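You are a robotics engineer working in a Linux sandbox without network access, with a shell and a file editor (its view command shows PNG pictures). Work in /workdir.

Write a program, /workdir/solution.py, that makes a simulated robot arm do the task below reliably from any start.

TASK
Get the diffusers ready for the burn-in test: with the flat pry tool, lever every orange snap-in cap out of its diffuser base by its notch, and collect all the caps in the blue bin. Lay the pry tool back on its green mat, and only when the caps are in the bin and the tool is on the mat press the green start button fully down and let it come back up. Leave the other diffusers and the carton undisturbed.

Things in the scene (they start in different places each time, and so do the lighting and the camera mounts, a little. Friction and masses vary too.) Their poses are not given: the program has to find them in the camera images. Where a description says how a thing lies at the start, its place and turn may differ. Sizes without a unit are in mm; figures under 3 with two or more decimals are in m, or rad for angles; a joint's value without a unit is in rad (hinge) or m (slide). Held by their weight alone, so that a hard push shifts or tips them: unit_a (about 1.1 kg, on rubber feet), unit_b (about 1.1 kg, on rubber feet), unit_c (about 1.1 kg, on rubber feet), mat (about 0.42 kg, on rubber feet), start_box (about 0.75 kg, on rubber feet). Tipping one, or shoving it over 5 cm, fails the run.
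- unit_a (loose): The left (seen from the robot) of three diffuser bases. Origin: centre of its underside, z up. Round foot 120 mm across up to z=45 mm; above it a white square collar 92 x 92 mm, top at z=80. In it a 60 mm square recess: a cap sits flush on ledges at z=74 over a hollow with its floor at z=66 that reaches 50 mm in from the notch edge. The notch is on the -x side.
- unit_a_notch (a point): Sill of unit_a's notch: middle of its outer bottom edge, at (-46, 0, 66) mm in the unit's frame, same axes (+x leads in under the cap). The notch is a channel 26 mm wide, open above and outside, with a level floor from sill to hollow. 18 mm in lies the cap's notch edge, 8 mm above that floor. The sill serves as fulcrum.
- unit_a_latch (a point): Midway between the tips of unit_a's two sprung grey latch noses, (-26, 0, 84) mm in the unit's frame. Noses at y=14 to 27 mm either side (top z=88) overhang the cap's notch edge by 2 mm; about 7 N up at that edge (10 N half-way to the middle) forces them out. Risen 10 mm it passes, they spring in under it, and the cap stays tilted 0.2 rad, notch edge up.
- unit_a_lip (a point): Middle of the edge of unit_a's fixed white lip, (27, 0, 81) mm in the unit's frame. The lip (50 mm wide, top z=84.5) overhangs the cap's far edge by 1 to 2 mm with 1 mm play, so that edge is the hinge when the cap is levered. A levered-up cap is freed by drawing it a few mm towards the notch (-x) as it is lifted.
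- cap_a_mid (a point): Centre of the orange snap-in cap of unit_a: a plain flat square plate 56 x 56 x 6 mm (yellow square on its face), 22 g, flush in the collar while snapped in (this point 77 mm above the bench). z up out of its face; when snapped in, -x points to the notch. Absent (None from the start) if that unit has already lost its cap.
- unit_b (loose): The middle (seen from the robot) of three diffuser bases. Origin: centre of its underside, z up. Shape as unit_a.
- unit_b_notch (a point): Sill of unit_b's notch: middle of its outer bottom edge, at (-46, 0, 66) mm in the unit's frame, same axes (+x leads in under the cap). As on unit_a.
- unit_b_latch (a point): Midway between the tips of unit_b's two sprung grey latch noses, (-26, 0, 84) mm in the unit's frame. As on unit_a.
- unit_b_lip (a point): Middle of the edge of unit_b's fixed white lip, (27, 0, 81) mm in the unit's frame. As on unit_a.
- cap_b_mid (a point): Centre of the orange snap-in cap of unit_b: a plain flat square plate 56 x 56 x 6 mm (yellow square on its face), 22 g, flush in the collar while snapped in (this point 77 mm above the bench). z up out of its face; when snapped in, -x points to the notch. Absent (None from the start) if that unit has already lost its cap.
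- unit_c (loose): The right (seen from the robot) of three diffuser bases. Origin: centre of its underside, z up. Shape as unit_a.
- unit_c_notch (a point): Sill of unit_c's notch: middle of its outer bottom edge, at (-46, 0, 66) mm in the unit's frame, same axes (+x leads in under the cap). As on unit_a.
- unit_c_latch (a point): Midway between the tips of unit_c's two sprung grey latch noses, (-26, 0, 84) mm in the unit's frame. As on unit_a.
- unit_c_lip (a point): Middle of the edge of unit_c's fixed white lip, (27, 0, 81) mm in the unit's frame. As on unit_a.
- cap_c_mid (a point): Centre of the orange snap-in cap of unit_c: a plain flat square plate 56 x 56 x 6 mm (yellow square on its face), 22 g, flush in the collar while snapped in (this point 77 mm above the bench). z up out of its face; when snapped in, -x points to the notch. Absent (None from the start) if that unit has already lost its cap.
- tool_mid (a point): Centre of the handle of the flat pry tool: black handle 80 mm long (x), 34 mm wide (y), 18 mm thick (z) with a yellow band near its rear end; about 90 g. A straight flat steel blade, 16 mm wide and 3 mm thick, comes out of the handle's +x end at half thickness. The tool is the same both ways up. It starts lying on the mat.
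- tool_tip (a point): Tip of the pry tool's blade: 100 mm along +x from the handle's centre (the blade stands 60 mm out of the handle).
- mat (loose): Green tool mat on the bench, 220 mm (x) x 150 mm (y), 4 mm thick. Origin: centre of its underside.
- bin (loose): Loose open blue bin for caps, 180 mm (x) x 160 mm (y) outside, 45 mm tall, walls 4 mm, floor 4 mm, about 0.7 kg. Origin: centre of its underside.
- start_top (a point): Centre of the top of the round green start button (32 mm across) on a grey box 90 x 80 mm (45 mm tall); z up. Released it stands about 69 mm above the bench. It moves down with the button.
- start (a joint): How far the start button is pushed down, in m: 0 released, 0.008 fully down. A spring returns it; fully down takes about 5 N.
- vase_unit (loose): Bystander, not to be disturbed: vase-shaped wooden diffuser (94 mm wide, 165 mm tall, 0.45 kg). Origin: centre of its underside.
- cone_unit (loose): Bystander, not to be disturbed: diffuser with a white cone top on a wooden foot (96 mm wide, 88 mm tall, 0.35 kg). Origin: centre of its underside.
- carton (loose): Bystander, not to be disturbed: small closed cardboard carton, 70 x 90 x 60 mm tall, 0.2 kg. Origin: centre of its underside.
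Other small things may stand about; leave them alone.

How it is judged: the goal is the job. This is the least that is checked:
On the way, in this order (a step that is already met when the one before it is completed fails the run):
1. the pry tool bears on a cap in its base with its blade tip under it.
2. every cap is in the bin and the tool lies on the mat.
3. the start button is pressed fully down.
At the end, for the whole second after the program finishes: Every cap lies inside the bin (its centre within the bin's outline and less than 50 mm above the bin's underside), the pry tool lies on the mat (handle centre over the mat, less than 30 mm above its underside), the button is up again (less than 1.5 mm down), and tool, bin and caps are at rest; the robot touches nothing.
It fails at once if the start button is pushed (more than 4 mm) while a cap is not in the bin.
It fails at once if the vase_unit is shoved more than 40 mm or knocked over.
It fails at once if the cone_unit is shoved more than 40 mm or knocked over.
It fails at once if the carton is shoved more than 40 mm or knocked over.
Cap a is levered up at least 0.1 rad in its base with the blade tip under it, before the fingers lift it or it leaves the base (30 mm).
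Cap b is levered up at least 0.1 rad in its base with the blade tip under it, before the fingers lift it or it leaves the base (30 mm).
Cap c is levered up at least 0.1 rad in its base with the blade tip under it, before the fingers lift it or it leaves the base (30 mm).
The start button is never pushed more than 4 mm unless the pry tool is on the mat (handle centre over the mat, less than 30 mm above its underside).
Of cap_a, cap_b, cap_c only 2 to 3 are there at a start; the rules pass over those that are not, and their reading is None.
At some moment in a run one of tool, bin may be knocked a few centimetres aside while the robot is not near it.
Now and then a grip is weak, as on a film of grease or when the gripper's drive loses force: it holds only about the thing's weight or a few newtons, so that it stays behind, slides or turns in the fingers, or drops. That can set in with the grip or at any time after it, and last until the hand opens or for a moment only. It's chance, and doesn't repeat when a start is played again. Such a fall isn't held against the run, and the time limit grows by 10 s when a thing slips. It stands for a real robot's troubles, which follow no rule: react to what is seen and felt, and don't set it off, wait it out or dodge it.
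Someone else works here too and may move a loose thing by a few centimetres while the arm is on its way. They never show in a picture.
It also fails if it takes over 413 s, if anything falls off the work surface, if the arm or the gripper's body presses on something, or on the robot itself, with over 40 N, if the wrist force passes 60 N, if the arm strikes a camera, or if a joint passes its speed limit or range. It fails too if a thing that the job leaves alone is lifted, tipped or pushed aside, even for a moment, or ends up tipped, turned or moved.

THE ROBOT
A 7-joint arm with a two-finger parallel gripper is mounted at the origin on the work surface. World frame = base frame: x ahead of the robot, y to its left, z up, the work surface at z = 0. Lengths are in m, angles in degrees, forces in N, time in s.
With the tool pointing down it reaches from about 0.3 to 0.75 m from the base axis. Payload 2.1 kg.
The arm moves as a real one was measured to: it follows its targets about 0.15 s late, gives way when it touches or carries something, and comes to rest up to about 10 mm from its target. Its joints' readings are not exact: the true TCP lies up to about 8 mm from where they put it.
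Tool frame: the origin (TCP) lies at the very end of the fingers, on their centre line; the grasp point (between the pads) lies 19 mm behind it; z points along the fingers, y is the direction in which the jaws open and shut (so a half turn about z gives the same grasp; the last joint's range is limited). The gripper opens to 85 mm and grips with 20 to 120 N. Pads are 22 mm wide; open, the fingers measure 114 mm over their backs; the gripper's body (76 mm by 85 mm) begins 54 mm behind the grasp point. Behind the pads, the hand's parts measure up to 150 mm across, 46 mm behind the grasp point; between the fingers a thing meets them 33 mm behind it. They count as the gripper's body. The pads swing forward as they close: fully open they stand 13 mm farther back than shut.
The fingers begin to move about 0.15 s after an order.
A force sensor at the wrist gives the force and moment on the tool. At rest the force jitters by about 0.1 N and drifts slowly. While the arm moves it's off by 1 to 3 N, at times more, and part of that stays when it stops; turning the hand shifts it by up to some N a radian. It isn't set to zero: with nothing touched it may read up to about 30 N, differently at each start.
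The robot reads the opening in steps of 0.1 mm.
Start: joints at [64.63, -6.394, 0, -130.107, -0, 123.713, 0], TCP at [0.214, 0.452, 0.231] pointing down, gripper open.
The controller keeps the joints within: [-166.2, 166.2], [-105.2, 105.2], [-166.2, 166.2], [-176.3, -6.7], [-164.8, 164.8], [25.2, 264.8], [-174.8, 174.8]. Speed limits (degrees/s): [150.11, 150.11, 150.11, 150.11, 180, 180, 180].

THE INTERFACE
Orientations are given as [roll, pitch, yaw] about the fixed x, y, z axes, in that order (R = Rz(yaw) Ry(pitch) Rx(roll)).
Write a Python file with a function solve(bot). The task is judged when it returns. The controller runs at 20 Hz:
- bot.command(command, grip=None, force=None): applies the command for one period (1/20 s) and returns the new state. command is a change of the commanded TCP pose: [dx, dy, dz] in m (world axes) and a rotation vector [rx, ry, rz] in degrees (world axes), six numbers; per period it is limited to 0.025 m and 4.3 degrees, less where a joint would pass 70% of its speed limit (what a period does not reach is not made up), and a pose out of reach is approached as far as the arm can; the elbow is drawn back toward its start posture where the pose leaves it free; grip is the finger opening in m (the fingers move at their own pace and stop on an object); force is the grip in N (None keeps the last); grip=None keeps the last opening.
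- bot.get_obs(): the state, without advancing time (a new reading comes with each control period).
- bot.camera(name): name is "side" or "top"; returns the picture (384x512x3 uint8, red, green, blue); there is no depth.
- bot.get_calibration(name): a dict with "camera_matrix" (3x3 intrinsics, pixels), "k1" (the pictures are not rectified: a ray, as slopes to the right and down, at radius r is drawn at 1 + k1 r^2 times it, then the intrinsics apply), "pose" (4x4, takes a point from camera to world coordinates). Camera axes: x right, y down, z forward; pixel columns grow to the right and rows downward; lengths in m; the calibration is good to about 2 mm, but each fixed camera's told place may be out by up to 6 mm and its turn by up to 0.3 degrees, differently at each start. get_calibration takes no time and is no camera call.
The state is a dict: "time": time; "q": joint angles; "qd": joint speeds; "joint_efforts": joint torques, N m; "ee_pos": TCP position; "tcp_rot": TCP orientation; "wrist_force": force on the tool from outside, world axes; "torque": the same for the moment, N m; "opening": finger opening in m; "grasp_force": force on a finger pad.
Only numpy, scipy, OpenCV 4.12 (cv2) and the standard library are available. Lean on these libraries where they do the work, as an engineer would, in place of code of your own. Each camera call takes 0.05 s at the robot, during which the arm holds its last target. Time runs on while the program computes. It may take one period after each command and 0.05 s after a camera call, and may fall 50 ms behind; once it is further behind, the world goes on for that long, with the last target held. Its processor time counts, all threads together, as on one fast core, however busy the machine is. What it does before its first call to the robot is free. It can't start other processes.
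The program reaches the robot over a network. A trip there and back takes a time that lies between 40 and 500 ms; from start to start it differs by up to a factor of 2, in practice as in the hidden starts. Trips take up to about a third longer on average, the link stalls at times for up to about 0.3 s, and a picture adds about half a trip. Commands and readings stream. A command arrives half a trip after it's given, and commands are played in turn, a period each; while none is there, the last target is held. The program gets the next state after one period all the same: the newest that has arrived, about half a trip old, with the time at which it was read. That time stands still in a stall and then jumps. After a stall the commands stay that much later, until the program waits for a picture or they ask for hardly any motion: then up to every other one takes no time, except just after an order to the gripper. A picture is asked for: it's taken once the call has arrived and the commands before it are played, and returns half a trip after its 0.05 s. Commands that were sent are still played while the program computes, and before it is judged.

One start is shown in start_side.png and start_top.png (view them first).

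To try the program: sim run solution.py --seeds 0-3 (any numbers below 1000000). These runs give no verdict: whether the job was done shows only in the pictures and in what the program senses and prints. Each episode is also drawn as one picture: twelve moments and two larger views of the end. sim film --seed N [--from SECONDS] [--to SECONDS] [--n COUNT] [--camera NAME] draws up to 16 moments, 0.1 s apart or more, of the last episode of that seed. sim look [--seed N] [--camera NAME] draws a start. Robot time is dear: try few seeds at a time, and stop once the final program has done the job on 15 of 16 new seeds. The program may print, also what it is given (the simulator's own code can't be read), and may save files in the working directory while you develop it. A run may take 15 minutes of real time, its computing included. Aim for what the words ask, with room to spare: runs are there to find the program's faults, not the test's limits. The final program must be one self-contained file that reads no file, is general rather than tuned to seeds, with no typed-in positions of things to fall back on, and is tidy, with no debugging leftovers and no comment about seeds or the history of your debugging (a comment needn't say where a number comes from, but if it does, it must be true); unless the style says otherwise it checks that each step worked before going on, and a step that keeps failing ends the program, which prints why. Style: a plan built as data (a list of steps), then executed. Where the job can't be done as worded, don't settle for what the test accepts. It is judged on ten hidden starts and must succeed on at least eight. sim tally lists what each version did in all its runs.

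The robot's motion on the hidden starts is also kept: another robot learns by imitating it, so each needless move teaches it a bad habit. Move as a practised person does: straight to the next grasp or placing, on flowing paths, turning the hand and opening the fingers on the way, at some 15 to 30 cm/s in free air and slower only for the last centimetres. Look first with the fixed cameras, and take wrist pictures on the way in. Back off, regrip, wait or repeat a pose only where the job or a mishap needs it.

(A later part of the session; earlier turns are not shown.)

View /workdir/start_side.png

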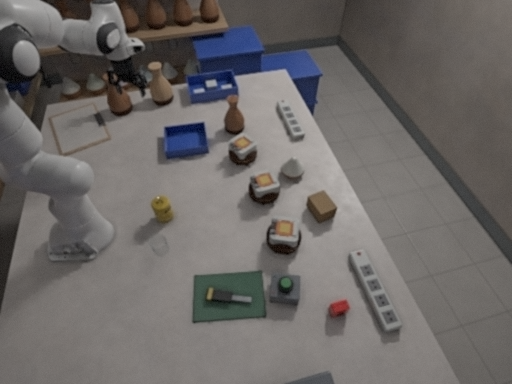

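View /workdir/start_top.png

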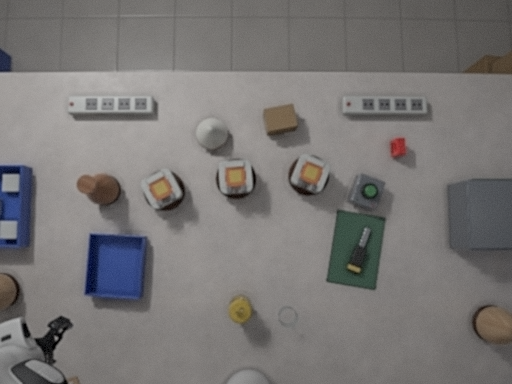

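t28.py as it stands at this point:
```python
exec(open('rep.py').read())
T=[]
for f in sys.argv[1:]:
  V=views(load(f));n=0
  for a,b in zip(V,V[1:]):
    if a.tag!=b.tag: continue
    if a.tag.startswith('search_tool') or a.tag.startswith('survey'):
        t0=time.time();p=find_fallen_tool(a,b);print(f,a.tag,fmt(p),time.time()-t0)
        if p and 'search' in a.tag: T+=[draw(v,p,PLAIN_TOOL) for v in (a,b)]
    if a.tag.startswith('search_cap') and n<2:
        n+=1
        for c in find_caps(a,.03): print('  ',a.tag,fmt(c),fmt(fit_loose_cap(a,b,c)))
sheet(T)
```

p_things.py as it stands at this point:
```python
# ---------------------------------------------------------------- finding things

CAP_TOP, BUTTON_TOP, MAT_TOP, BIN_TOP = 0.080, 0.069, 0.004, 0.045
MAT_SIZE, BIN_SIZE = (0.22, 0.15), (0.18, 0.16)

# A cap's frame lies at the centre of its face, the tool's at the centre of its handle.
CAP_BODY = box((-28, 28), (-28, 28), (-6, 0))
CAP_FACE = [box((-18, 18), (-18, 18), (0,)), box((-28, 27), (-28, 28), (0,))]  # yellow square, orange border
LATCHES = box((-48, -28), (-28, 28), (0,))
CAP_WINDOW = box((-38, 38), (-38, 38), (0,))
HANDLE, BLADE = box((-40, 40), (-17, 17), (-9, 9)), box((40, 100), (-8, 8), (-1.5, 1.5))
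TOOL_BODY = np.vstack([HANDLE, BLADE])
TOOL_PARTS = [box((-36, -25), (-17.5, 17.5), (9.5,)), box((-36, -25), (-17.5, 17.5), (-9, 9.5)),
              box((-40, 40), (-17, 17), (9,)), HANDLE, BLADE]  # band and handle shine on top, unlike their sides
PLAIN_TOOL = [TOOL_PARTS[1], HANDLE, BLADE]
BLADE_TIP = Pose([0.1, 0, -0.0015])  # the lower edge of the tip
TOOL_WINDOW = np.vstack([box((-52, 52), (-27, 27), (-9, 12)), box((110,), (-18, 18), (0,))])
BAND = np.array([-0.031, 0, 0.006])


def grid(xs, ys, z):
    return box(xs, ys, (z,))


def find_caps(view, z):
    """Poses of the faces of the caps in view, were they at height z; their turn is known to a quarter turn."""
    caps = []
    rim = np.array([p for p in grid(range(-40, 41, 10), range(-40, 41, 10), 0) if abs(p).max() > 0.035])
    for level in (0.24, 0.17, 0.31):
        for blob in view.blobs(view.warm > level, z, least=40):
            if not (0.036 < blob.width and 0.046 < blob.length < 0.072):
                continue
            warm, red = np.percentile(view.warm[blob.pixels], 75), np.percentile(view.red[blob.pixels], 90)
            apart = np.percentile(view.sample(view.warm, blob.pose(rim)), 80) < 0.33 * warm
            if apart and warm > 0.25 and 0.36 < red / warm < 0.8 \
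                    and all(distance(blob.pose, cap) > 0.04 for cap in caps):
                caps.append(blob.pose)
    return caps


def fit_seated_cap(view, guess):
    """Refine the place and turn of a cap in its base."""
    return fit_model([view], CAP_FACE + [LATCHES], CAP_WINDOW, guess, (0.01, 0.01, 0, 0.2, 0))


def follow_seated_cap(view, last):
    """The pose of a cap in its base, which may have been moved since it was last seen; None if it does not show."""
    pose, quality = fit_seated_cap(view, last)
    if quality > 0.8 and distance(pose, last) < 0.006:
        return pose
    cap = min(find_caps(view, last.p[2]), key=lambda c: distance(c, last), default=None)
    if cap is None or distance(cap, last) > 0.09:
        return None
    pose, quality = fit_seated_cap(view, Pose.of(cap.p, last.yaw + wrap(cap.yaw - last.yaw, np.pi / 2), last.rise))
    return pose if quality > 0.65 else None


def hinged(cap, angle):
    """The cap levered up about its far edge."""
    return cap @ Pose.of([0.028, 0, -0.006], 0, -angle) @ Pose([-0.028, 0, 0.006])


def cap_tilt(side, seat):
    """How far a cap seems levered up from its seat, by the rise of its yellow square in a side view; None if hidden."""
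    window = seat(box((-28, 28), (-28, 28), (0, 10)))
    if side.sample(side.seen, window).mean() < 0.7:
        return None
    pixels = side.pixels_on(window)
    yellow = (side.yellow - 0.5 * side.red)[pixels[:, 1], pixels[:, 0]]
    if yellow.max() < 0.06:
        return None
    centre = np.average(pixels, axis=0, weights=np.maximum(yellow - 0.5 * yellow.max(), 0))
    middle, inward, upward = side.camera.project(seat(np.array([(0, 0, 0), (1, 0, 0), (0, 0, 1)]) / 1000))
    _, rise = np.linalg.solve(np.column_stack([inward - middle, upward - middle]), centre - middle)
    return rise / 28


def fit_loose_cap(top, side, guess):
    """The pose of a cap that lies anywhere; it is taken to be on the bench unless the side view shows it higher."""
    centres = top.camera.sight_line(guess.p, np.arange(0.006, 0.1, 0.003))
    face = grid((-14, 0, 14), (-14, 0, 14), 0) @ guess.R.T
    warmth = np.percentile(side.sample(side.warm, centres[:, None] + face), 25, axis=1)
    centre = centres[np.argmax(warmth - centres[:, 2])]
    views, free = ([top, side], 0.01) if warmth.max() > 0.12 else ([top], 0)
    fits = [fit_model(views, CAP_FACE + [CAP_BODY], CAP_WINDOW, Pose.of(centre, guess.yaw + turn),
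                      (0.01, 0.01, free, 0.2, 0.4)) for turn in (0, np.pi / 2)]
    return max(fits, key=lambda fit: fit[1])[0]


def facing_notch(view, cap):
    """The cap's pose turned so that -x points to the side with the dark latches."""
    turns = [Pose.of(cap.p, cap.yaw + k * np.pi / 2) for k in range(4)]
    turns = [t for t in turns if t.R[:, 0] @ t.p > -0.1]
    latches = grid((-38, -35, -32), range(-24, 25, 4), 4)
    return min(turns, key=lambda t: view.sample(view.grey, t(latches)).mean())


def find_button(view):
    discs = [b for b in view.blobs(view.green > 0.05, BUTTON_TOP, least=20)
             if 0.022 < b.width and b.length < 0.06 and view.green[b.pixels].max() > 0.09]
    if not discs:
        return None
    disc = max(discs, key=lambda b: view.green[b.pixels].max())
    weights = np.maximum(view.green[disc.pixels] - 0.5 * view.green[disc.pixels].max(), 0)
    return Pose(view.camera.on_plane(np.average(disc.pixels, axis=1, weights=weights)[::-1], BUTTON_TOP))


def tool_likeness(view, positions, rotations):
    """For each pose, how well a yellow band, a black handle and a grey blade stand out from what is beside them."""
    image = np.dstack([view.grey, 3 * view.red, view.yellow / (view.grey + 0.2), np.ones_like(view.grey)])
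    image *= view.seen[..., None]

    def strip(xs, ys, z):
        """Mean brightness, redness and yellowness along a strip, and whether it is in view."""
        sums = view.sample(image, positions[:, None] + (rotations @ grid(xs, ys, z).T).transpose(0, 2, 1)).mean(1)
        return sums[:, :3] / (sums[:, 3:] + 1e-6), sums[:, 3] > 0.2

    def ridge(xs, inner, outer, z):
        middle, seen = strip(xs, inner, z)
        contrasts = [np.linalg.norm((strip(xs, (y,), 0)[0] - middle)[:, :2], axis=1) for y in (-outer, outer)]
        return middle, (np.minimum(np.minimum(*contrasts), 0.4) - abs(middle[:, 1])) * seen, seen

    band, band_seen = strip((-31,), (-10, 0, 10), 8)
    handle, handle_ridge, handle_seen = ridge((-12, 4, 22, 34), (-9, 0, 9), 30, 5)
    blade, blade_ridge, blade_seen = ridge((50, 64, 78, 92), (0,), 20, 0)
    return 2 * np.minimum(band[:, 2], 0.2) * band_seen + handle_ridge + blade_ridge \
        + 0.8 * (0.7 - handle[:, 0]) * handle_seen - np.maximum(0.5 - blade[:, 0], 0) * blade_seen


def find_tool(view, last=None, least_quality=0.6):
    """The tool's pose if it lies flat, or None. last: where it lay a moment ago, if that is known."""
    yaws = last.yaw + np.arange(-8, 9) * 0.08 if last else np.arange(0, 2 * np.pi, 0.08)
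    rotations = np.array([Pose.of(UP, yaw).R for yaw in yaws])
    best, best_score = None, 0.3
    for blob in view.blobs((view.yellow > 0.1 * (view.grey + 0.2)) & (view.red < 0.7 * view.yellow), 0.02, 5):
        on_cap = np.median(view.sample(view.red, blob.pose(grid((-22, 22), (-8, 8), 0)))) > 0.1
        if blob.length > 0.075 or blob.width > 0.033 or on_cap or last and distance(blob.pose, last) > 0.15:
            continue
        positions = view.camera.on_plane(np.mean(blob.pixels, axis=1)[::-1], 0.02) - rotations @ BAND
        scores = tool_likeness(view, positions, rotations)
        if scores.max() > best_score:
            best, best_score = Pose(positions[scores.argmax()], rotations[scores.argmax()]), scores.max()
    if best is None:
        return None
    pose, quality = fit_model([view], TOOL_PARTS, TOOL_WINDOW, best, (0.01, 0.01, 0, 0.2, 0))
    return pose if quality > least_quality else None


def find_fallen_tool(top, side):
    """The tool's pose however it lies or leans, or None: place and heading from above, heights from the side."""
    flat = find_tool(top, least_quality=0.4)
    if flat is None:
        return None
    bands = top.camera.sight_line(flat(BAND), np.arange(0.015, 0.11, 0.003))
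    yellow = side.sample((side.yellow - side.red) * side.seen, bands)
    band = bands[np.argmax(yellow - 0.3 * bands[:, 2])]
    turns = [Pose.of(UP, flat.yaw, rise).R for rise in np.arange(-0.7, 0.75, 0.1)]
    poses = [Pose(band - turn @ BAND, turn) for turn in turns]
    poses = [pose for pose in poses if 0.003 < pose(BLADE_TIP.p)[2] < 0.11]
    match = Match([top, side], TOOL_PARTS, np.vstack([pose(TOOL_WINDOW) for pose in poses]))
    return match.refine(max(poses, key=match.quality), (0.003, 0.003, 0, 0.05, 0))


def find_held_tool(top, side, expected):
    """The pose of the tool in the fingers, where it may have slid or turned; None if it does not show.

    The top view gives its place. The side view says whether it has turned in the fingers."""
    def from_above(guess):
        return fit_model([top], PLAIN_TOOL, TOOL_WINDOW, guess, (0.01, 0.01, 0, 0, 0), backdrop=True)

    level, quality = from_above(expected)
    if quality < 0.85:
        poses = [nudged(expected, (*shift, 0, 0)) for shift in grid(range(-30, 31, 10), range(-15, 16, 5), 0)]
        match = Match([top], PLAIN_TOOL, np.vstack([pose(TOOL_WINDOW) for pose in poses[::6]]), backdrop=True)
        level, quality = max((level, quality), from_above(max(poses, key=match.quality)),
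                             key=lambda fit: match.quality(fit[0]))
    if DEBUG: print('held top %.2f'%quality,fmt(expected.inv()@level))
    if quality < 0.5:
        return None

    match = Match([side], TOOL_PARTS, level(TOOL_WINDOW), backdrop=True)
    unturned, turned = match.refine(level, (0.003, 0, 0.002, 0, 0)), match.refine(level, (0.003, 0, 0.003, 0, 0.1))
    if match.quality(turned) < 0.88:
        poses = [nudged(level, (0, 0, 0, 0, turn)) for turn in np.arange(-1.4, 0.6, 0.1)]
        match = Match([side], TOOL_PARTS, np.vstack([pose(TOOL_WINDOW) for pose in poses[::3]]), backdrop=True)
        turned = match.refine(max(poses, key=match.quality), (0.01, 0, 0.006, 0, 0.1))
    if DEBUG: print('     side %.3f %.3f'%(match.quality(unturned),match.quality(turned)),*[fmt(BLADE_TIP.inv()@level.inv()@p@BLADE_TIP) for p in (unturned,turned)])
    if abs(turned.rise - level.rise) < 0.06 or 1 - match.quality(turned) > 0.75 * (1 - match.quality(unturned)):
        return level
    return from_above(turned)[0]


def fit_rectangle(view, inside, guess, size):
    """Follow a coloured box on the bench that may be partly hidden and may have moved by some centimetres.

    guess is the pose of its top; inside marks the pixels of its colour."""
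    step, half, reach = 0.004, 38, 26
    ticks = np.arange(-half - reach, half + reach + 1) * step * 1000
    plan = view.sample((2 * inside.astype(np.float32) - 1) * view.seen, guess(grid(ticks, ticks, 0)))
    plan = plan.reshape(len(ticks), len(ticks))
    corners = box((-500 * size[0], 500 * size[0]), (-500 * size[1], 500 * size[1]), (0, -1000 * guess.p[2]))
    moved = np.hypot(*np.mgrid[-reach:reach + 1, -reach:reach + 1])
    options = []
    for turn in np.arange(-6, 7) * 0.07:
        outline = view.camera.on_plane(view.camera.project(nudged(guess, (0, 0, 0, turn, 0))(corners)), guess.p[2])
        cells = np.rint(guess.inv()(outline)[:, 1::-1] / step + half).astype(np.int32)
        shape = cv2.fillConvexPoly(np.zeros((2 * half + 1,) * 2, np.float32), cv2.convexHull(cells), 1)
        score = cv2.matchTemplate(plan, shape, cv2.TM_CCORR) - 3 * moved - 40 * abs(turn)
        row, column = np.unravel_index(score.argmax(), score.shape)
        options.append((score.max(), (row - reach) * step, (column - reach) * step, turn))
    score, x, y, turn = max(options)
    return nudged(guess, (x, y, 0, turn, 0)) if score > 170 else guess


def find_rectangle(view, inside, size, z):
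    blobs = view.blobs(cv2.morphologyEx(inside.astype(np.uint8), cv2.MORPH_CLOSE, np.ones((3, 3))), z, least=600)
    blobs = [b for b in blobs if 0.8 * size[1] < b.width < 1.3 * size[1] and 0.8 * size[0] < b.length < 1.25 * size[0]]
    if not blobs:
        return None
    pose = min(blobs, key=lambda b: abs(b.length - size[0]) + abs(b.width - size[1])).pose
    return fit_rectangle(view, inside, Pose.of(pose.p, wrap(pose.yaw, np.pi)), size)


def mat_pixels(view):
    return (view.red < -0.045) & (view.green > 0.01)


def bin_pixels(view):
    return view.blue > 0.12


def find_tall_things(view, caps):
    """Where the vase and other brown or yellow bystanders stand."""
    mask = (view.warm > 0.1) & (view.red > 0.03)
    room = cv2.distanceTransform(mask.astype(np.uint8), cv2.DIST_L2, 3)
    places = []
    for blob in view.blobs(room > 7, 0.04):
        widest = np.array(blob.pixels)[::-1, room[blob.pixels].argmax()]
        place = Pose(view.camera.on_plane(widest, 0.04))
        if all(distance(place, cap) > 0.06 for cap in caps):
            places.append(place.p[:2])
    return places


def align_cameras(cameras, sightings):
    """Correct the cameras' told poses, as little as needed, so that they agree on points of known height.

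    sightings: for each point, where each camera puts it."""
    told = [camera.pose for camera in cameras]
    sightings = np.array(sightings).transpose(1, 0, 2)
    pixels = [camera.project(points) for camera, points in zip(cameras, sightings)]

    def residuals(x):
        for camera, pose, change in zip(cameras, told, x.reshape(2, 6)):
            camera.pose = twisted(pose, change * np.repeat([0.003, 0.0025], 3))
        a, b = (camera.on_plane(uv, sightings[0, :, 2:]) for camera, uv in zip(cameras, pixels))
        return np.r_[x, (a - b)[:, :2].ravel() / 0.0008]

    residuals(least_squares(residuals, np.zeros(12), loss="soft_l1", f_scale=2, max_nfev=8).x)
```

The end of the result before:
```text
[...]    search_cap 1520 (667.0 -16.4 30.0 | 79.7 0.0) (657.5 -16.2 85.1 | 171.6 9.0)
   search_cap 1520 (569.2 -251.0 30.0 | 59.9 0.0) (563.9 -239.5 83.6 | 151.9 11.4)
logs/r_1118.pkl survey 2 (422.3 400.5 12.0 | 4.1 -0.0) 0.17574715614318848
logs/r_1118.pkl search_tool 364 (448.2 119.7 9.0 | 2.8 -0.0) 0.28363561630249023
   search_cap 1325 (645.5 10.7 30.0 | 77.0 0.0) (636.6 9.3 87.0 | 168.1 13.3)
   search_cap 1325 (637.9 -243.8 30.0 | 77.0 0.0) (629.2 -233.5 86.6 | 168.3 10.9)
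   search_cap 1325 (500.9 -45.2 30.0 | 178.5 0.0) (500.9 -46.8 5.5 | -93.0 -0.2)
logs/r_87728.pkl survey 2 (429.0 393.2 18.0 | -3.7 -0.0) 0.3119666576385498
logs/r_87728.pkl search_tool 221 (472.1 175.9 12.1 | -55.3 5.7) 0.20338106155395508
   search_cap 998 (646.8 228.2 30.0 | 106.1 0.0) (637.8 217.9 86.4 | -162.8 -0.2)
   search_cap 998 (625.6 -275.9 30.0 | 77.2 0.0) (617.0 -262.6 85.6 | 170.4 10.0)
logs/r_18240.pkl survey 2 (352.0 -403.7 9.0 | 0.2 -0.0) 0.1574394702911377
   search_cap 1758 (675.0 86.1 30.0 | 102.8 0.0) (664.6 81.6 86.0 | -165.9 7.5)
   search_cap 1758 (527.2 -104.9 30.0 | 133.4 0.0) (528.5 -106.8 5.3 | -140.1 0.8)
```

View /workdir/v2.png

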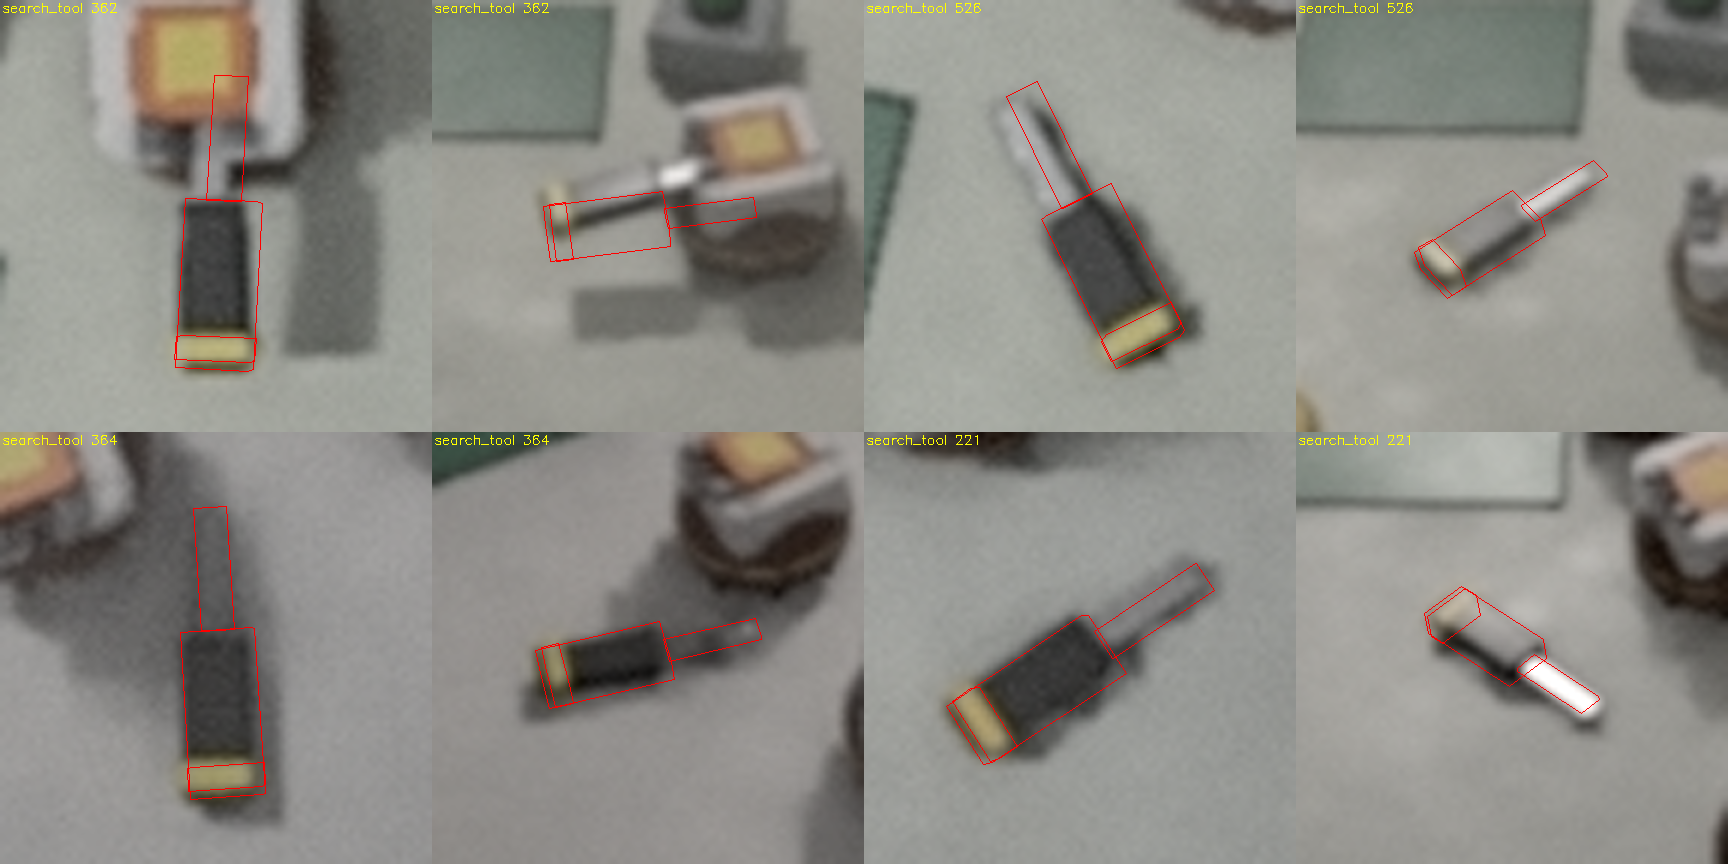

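```bash
cd /workdir && python3 - <<'E'
s=open('p_things.py').read()
a=s.index("    bands = top.camera.sight_line");b=s.index("    match = Match([top, side], TOOL_PARTS, np.vstack([pose(TOOL_WINDOW) for pose in poses]))")
s=s[:a]+'''    heights = np.arange(-0.02, 0.12, 0.003)
    yellow = side.sample((side.yellow - side.red) * side.seen, top.camera.sight_line(flat(BAND), heights))
    height = np.average(heights, weights=yellow > 0.35 * yellow.max()) if yellow.max() > 0.03 else 0
    band, = top.camera.sight_line(flat(BAND), max(height, 0.009) + BAND[2])
    turns = [Pose.of(UP, flat.yaw, rise).R for rise in np.arange(-0.7, 0.75, 0.1)]
    poses = [Pose(band - turn @ BAND, turn) for turn in turns]
    poses = [pose for pose in poses if 0.003 < pose(BLADE_TIP.p)[2] < 0.11]
'''+s[b:]
s=s.replace("face = grid((-14, 0, 14), (-14, 0, 14), 0) @ guess.R.T","face = grid((-17, 0, 17), (-17, 0, 17), 0) @ guess.R.T")
s=s.replace("warmth = np.percentile(side.sample(side.warm, centres[:, None] + face), 25, axis=1)\n    centre = centres[np.argmax(warmth - centres[:, 2])]\n    views, free = ([top, side], 0.01) if warmth.max() > 0.12 else ([top], 0)",
"warmth = side.sample(side.warm, centres[:, None] + face).min(1)\n    views, centre, free = ([top, side], centres[warmth.argmax()], 0.01) if warmth.max() > 0.1 else ([top], centres[0], 0)\n    if DEBUG: print(warmth.max())")
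open('p_things.py','w').write(s)
E
sed -i 's/^T=\[\]/T=[];DEBUG=True/' t28.py; python3 t28.py logs/r_8272.pkl logs/r_1118.pkl logs/r_87728.pkl logs/r_18240.pkl
```

View /workdir/v2.png

```text
logs/r_8272.pkl survey 2 (368.5 411.9 20.5 | -23.8 -0.0) 0.36989927291870117
logs/r_8272.pkl search_tool 362 (462.1 200.3 59.8 | -0.8 11.5) 0.25654172897338867
logs/r_8272.pkl search_tool 526 (390.5 211.9 20.6 | 27.1 5.7) 0.2368946075439453
0.047884796
   search_cap 779 (662.9 75.3 30.0 | 64.4 0.0) (666.6 77.7 6.0 | 156.0 -5.6)
0.30660564
   search_cap 779 (666.5 -16.0 30.0 | 79.6 0.0) (658.2 -15.6 79.8 | 170.2 1.9)
0.3435191
   search_cap 779 (569.5 -249.0 30.0 | 59.8 0.0) (565.1 -238.8 79.6 | 151.0 5.0)
0.05694227
   search_cap 1520 (663.5 75.0 30.0 | 64.4 0.0) (666.9 77.7 6.0 | 155.9 -9.1)
0.33036888
   search_cap 1520 (667.0 -16.4 30.0 | 79.7 0.0) (657.5 -16.2 85.1 | 171.6 9.0)
0.36605737
   search_cap 1520 (569.2 -251.0 30.0 | 59.9 0.0) (563.9 -239.5 83.6 | 151.9 11.4)
logs/r_1118.pkl survey 2 (421.8 396.7 21.9 | 6.2 -5.7) 0.24900078773498535
logs/r_1118.pkl search_tool 364 (448.3 118.7 13.0 | 3.2 -0.0) 0.3070828914642334
0.22574179
   search_cap 1325 (645.5 10.7 30.0 | 77.0 0.0) (636.6 9.4 87.0 | 168.2 13.3)
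0.37572694
   search_cap 1325 (637.9 -243.8 30.0 | 77.0 0.0) (629.3 -233.5 86.5 | 168.2 11.2)
0.36301994
   search_cap 1325 (500.9 -45.2 30.0 | 178.5 0.0) (500.9 -46.8 5.5 | -93.0 -0.2)
logs/r_87728.pkl survey 2 (428.4 393.5 18.9 | -1.8 -5.7) 0.27300596237182617
logs/r_87728.pkl search_tool 221 (472.1 175.9 12.1 | -55.3 5.7) 0.15419435501098633
0.3186577
   search_cap 998 (646.8 228.2 30.0 | 106.1 0.0) (637.8 217.9 86.7 | -162.9 -0.6)
0.40951732
   search_cap 998 (625.6 -275.9 30.0 | 77.2 0.0) (616.9 -262.6 85.9 | 170.4 10.0)
logs/r_18240.pkl survey 2 (352.4 -403.5 18.9 | -0.3 -5.7) 0.17459940910339355
0.34602854
   search_cap 1758 (675.0 86.1 30.0 | 102.8 0.0) (664.6 81.6 85.9 | -165.9 7.4)
0.35743165
   search_cap 1758 (527.2 -104.9 30.0 | 133.4 0.0) (528.5 -106.8 5.3 | -140.1 0.8)
```

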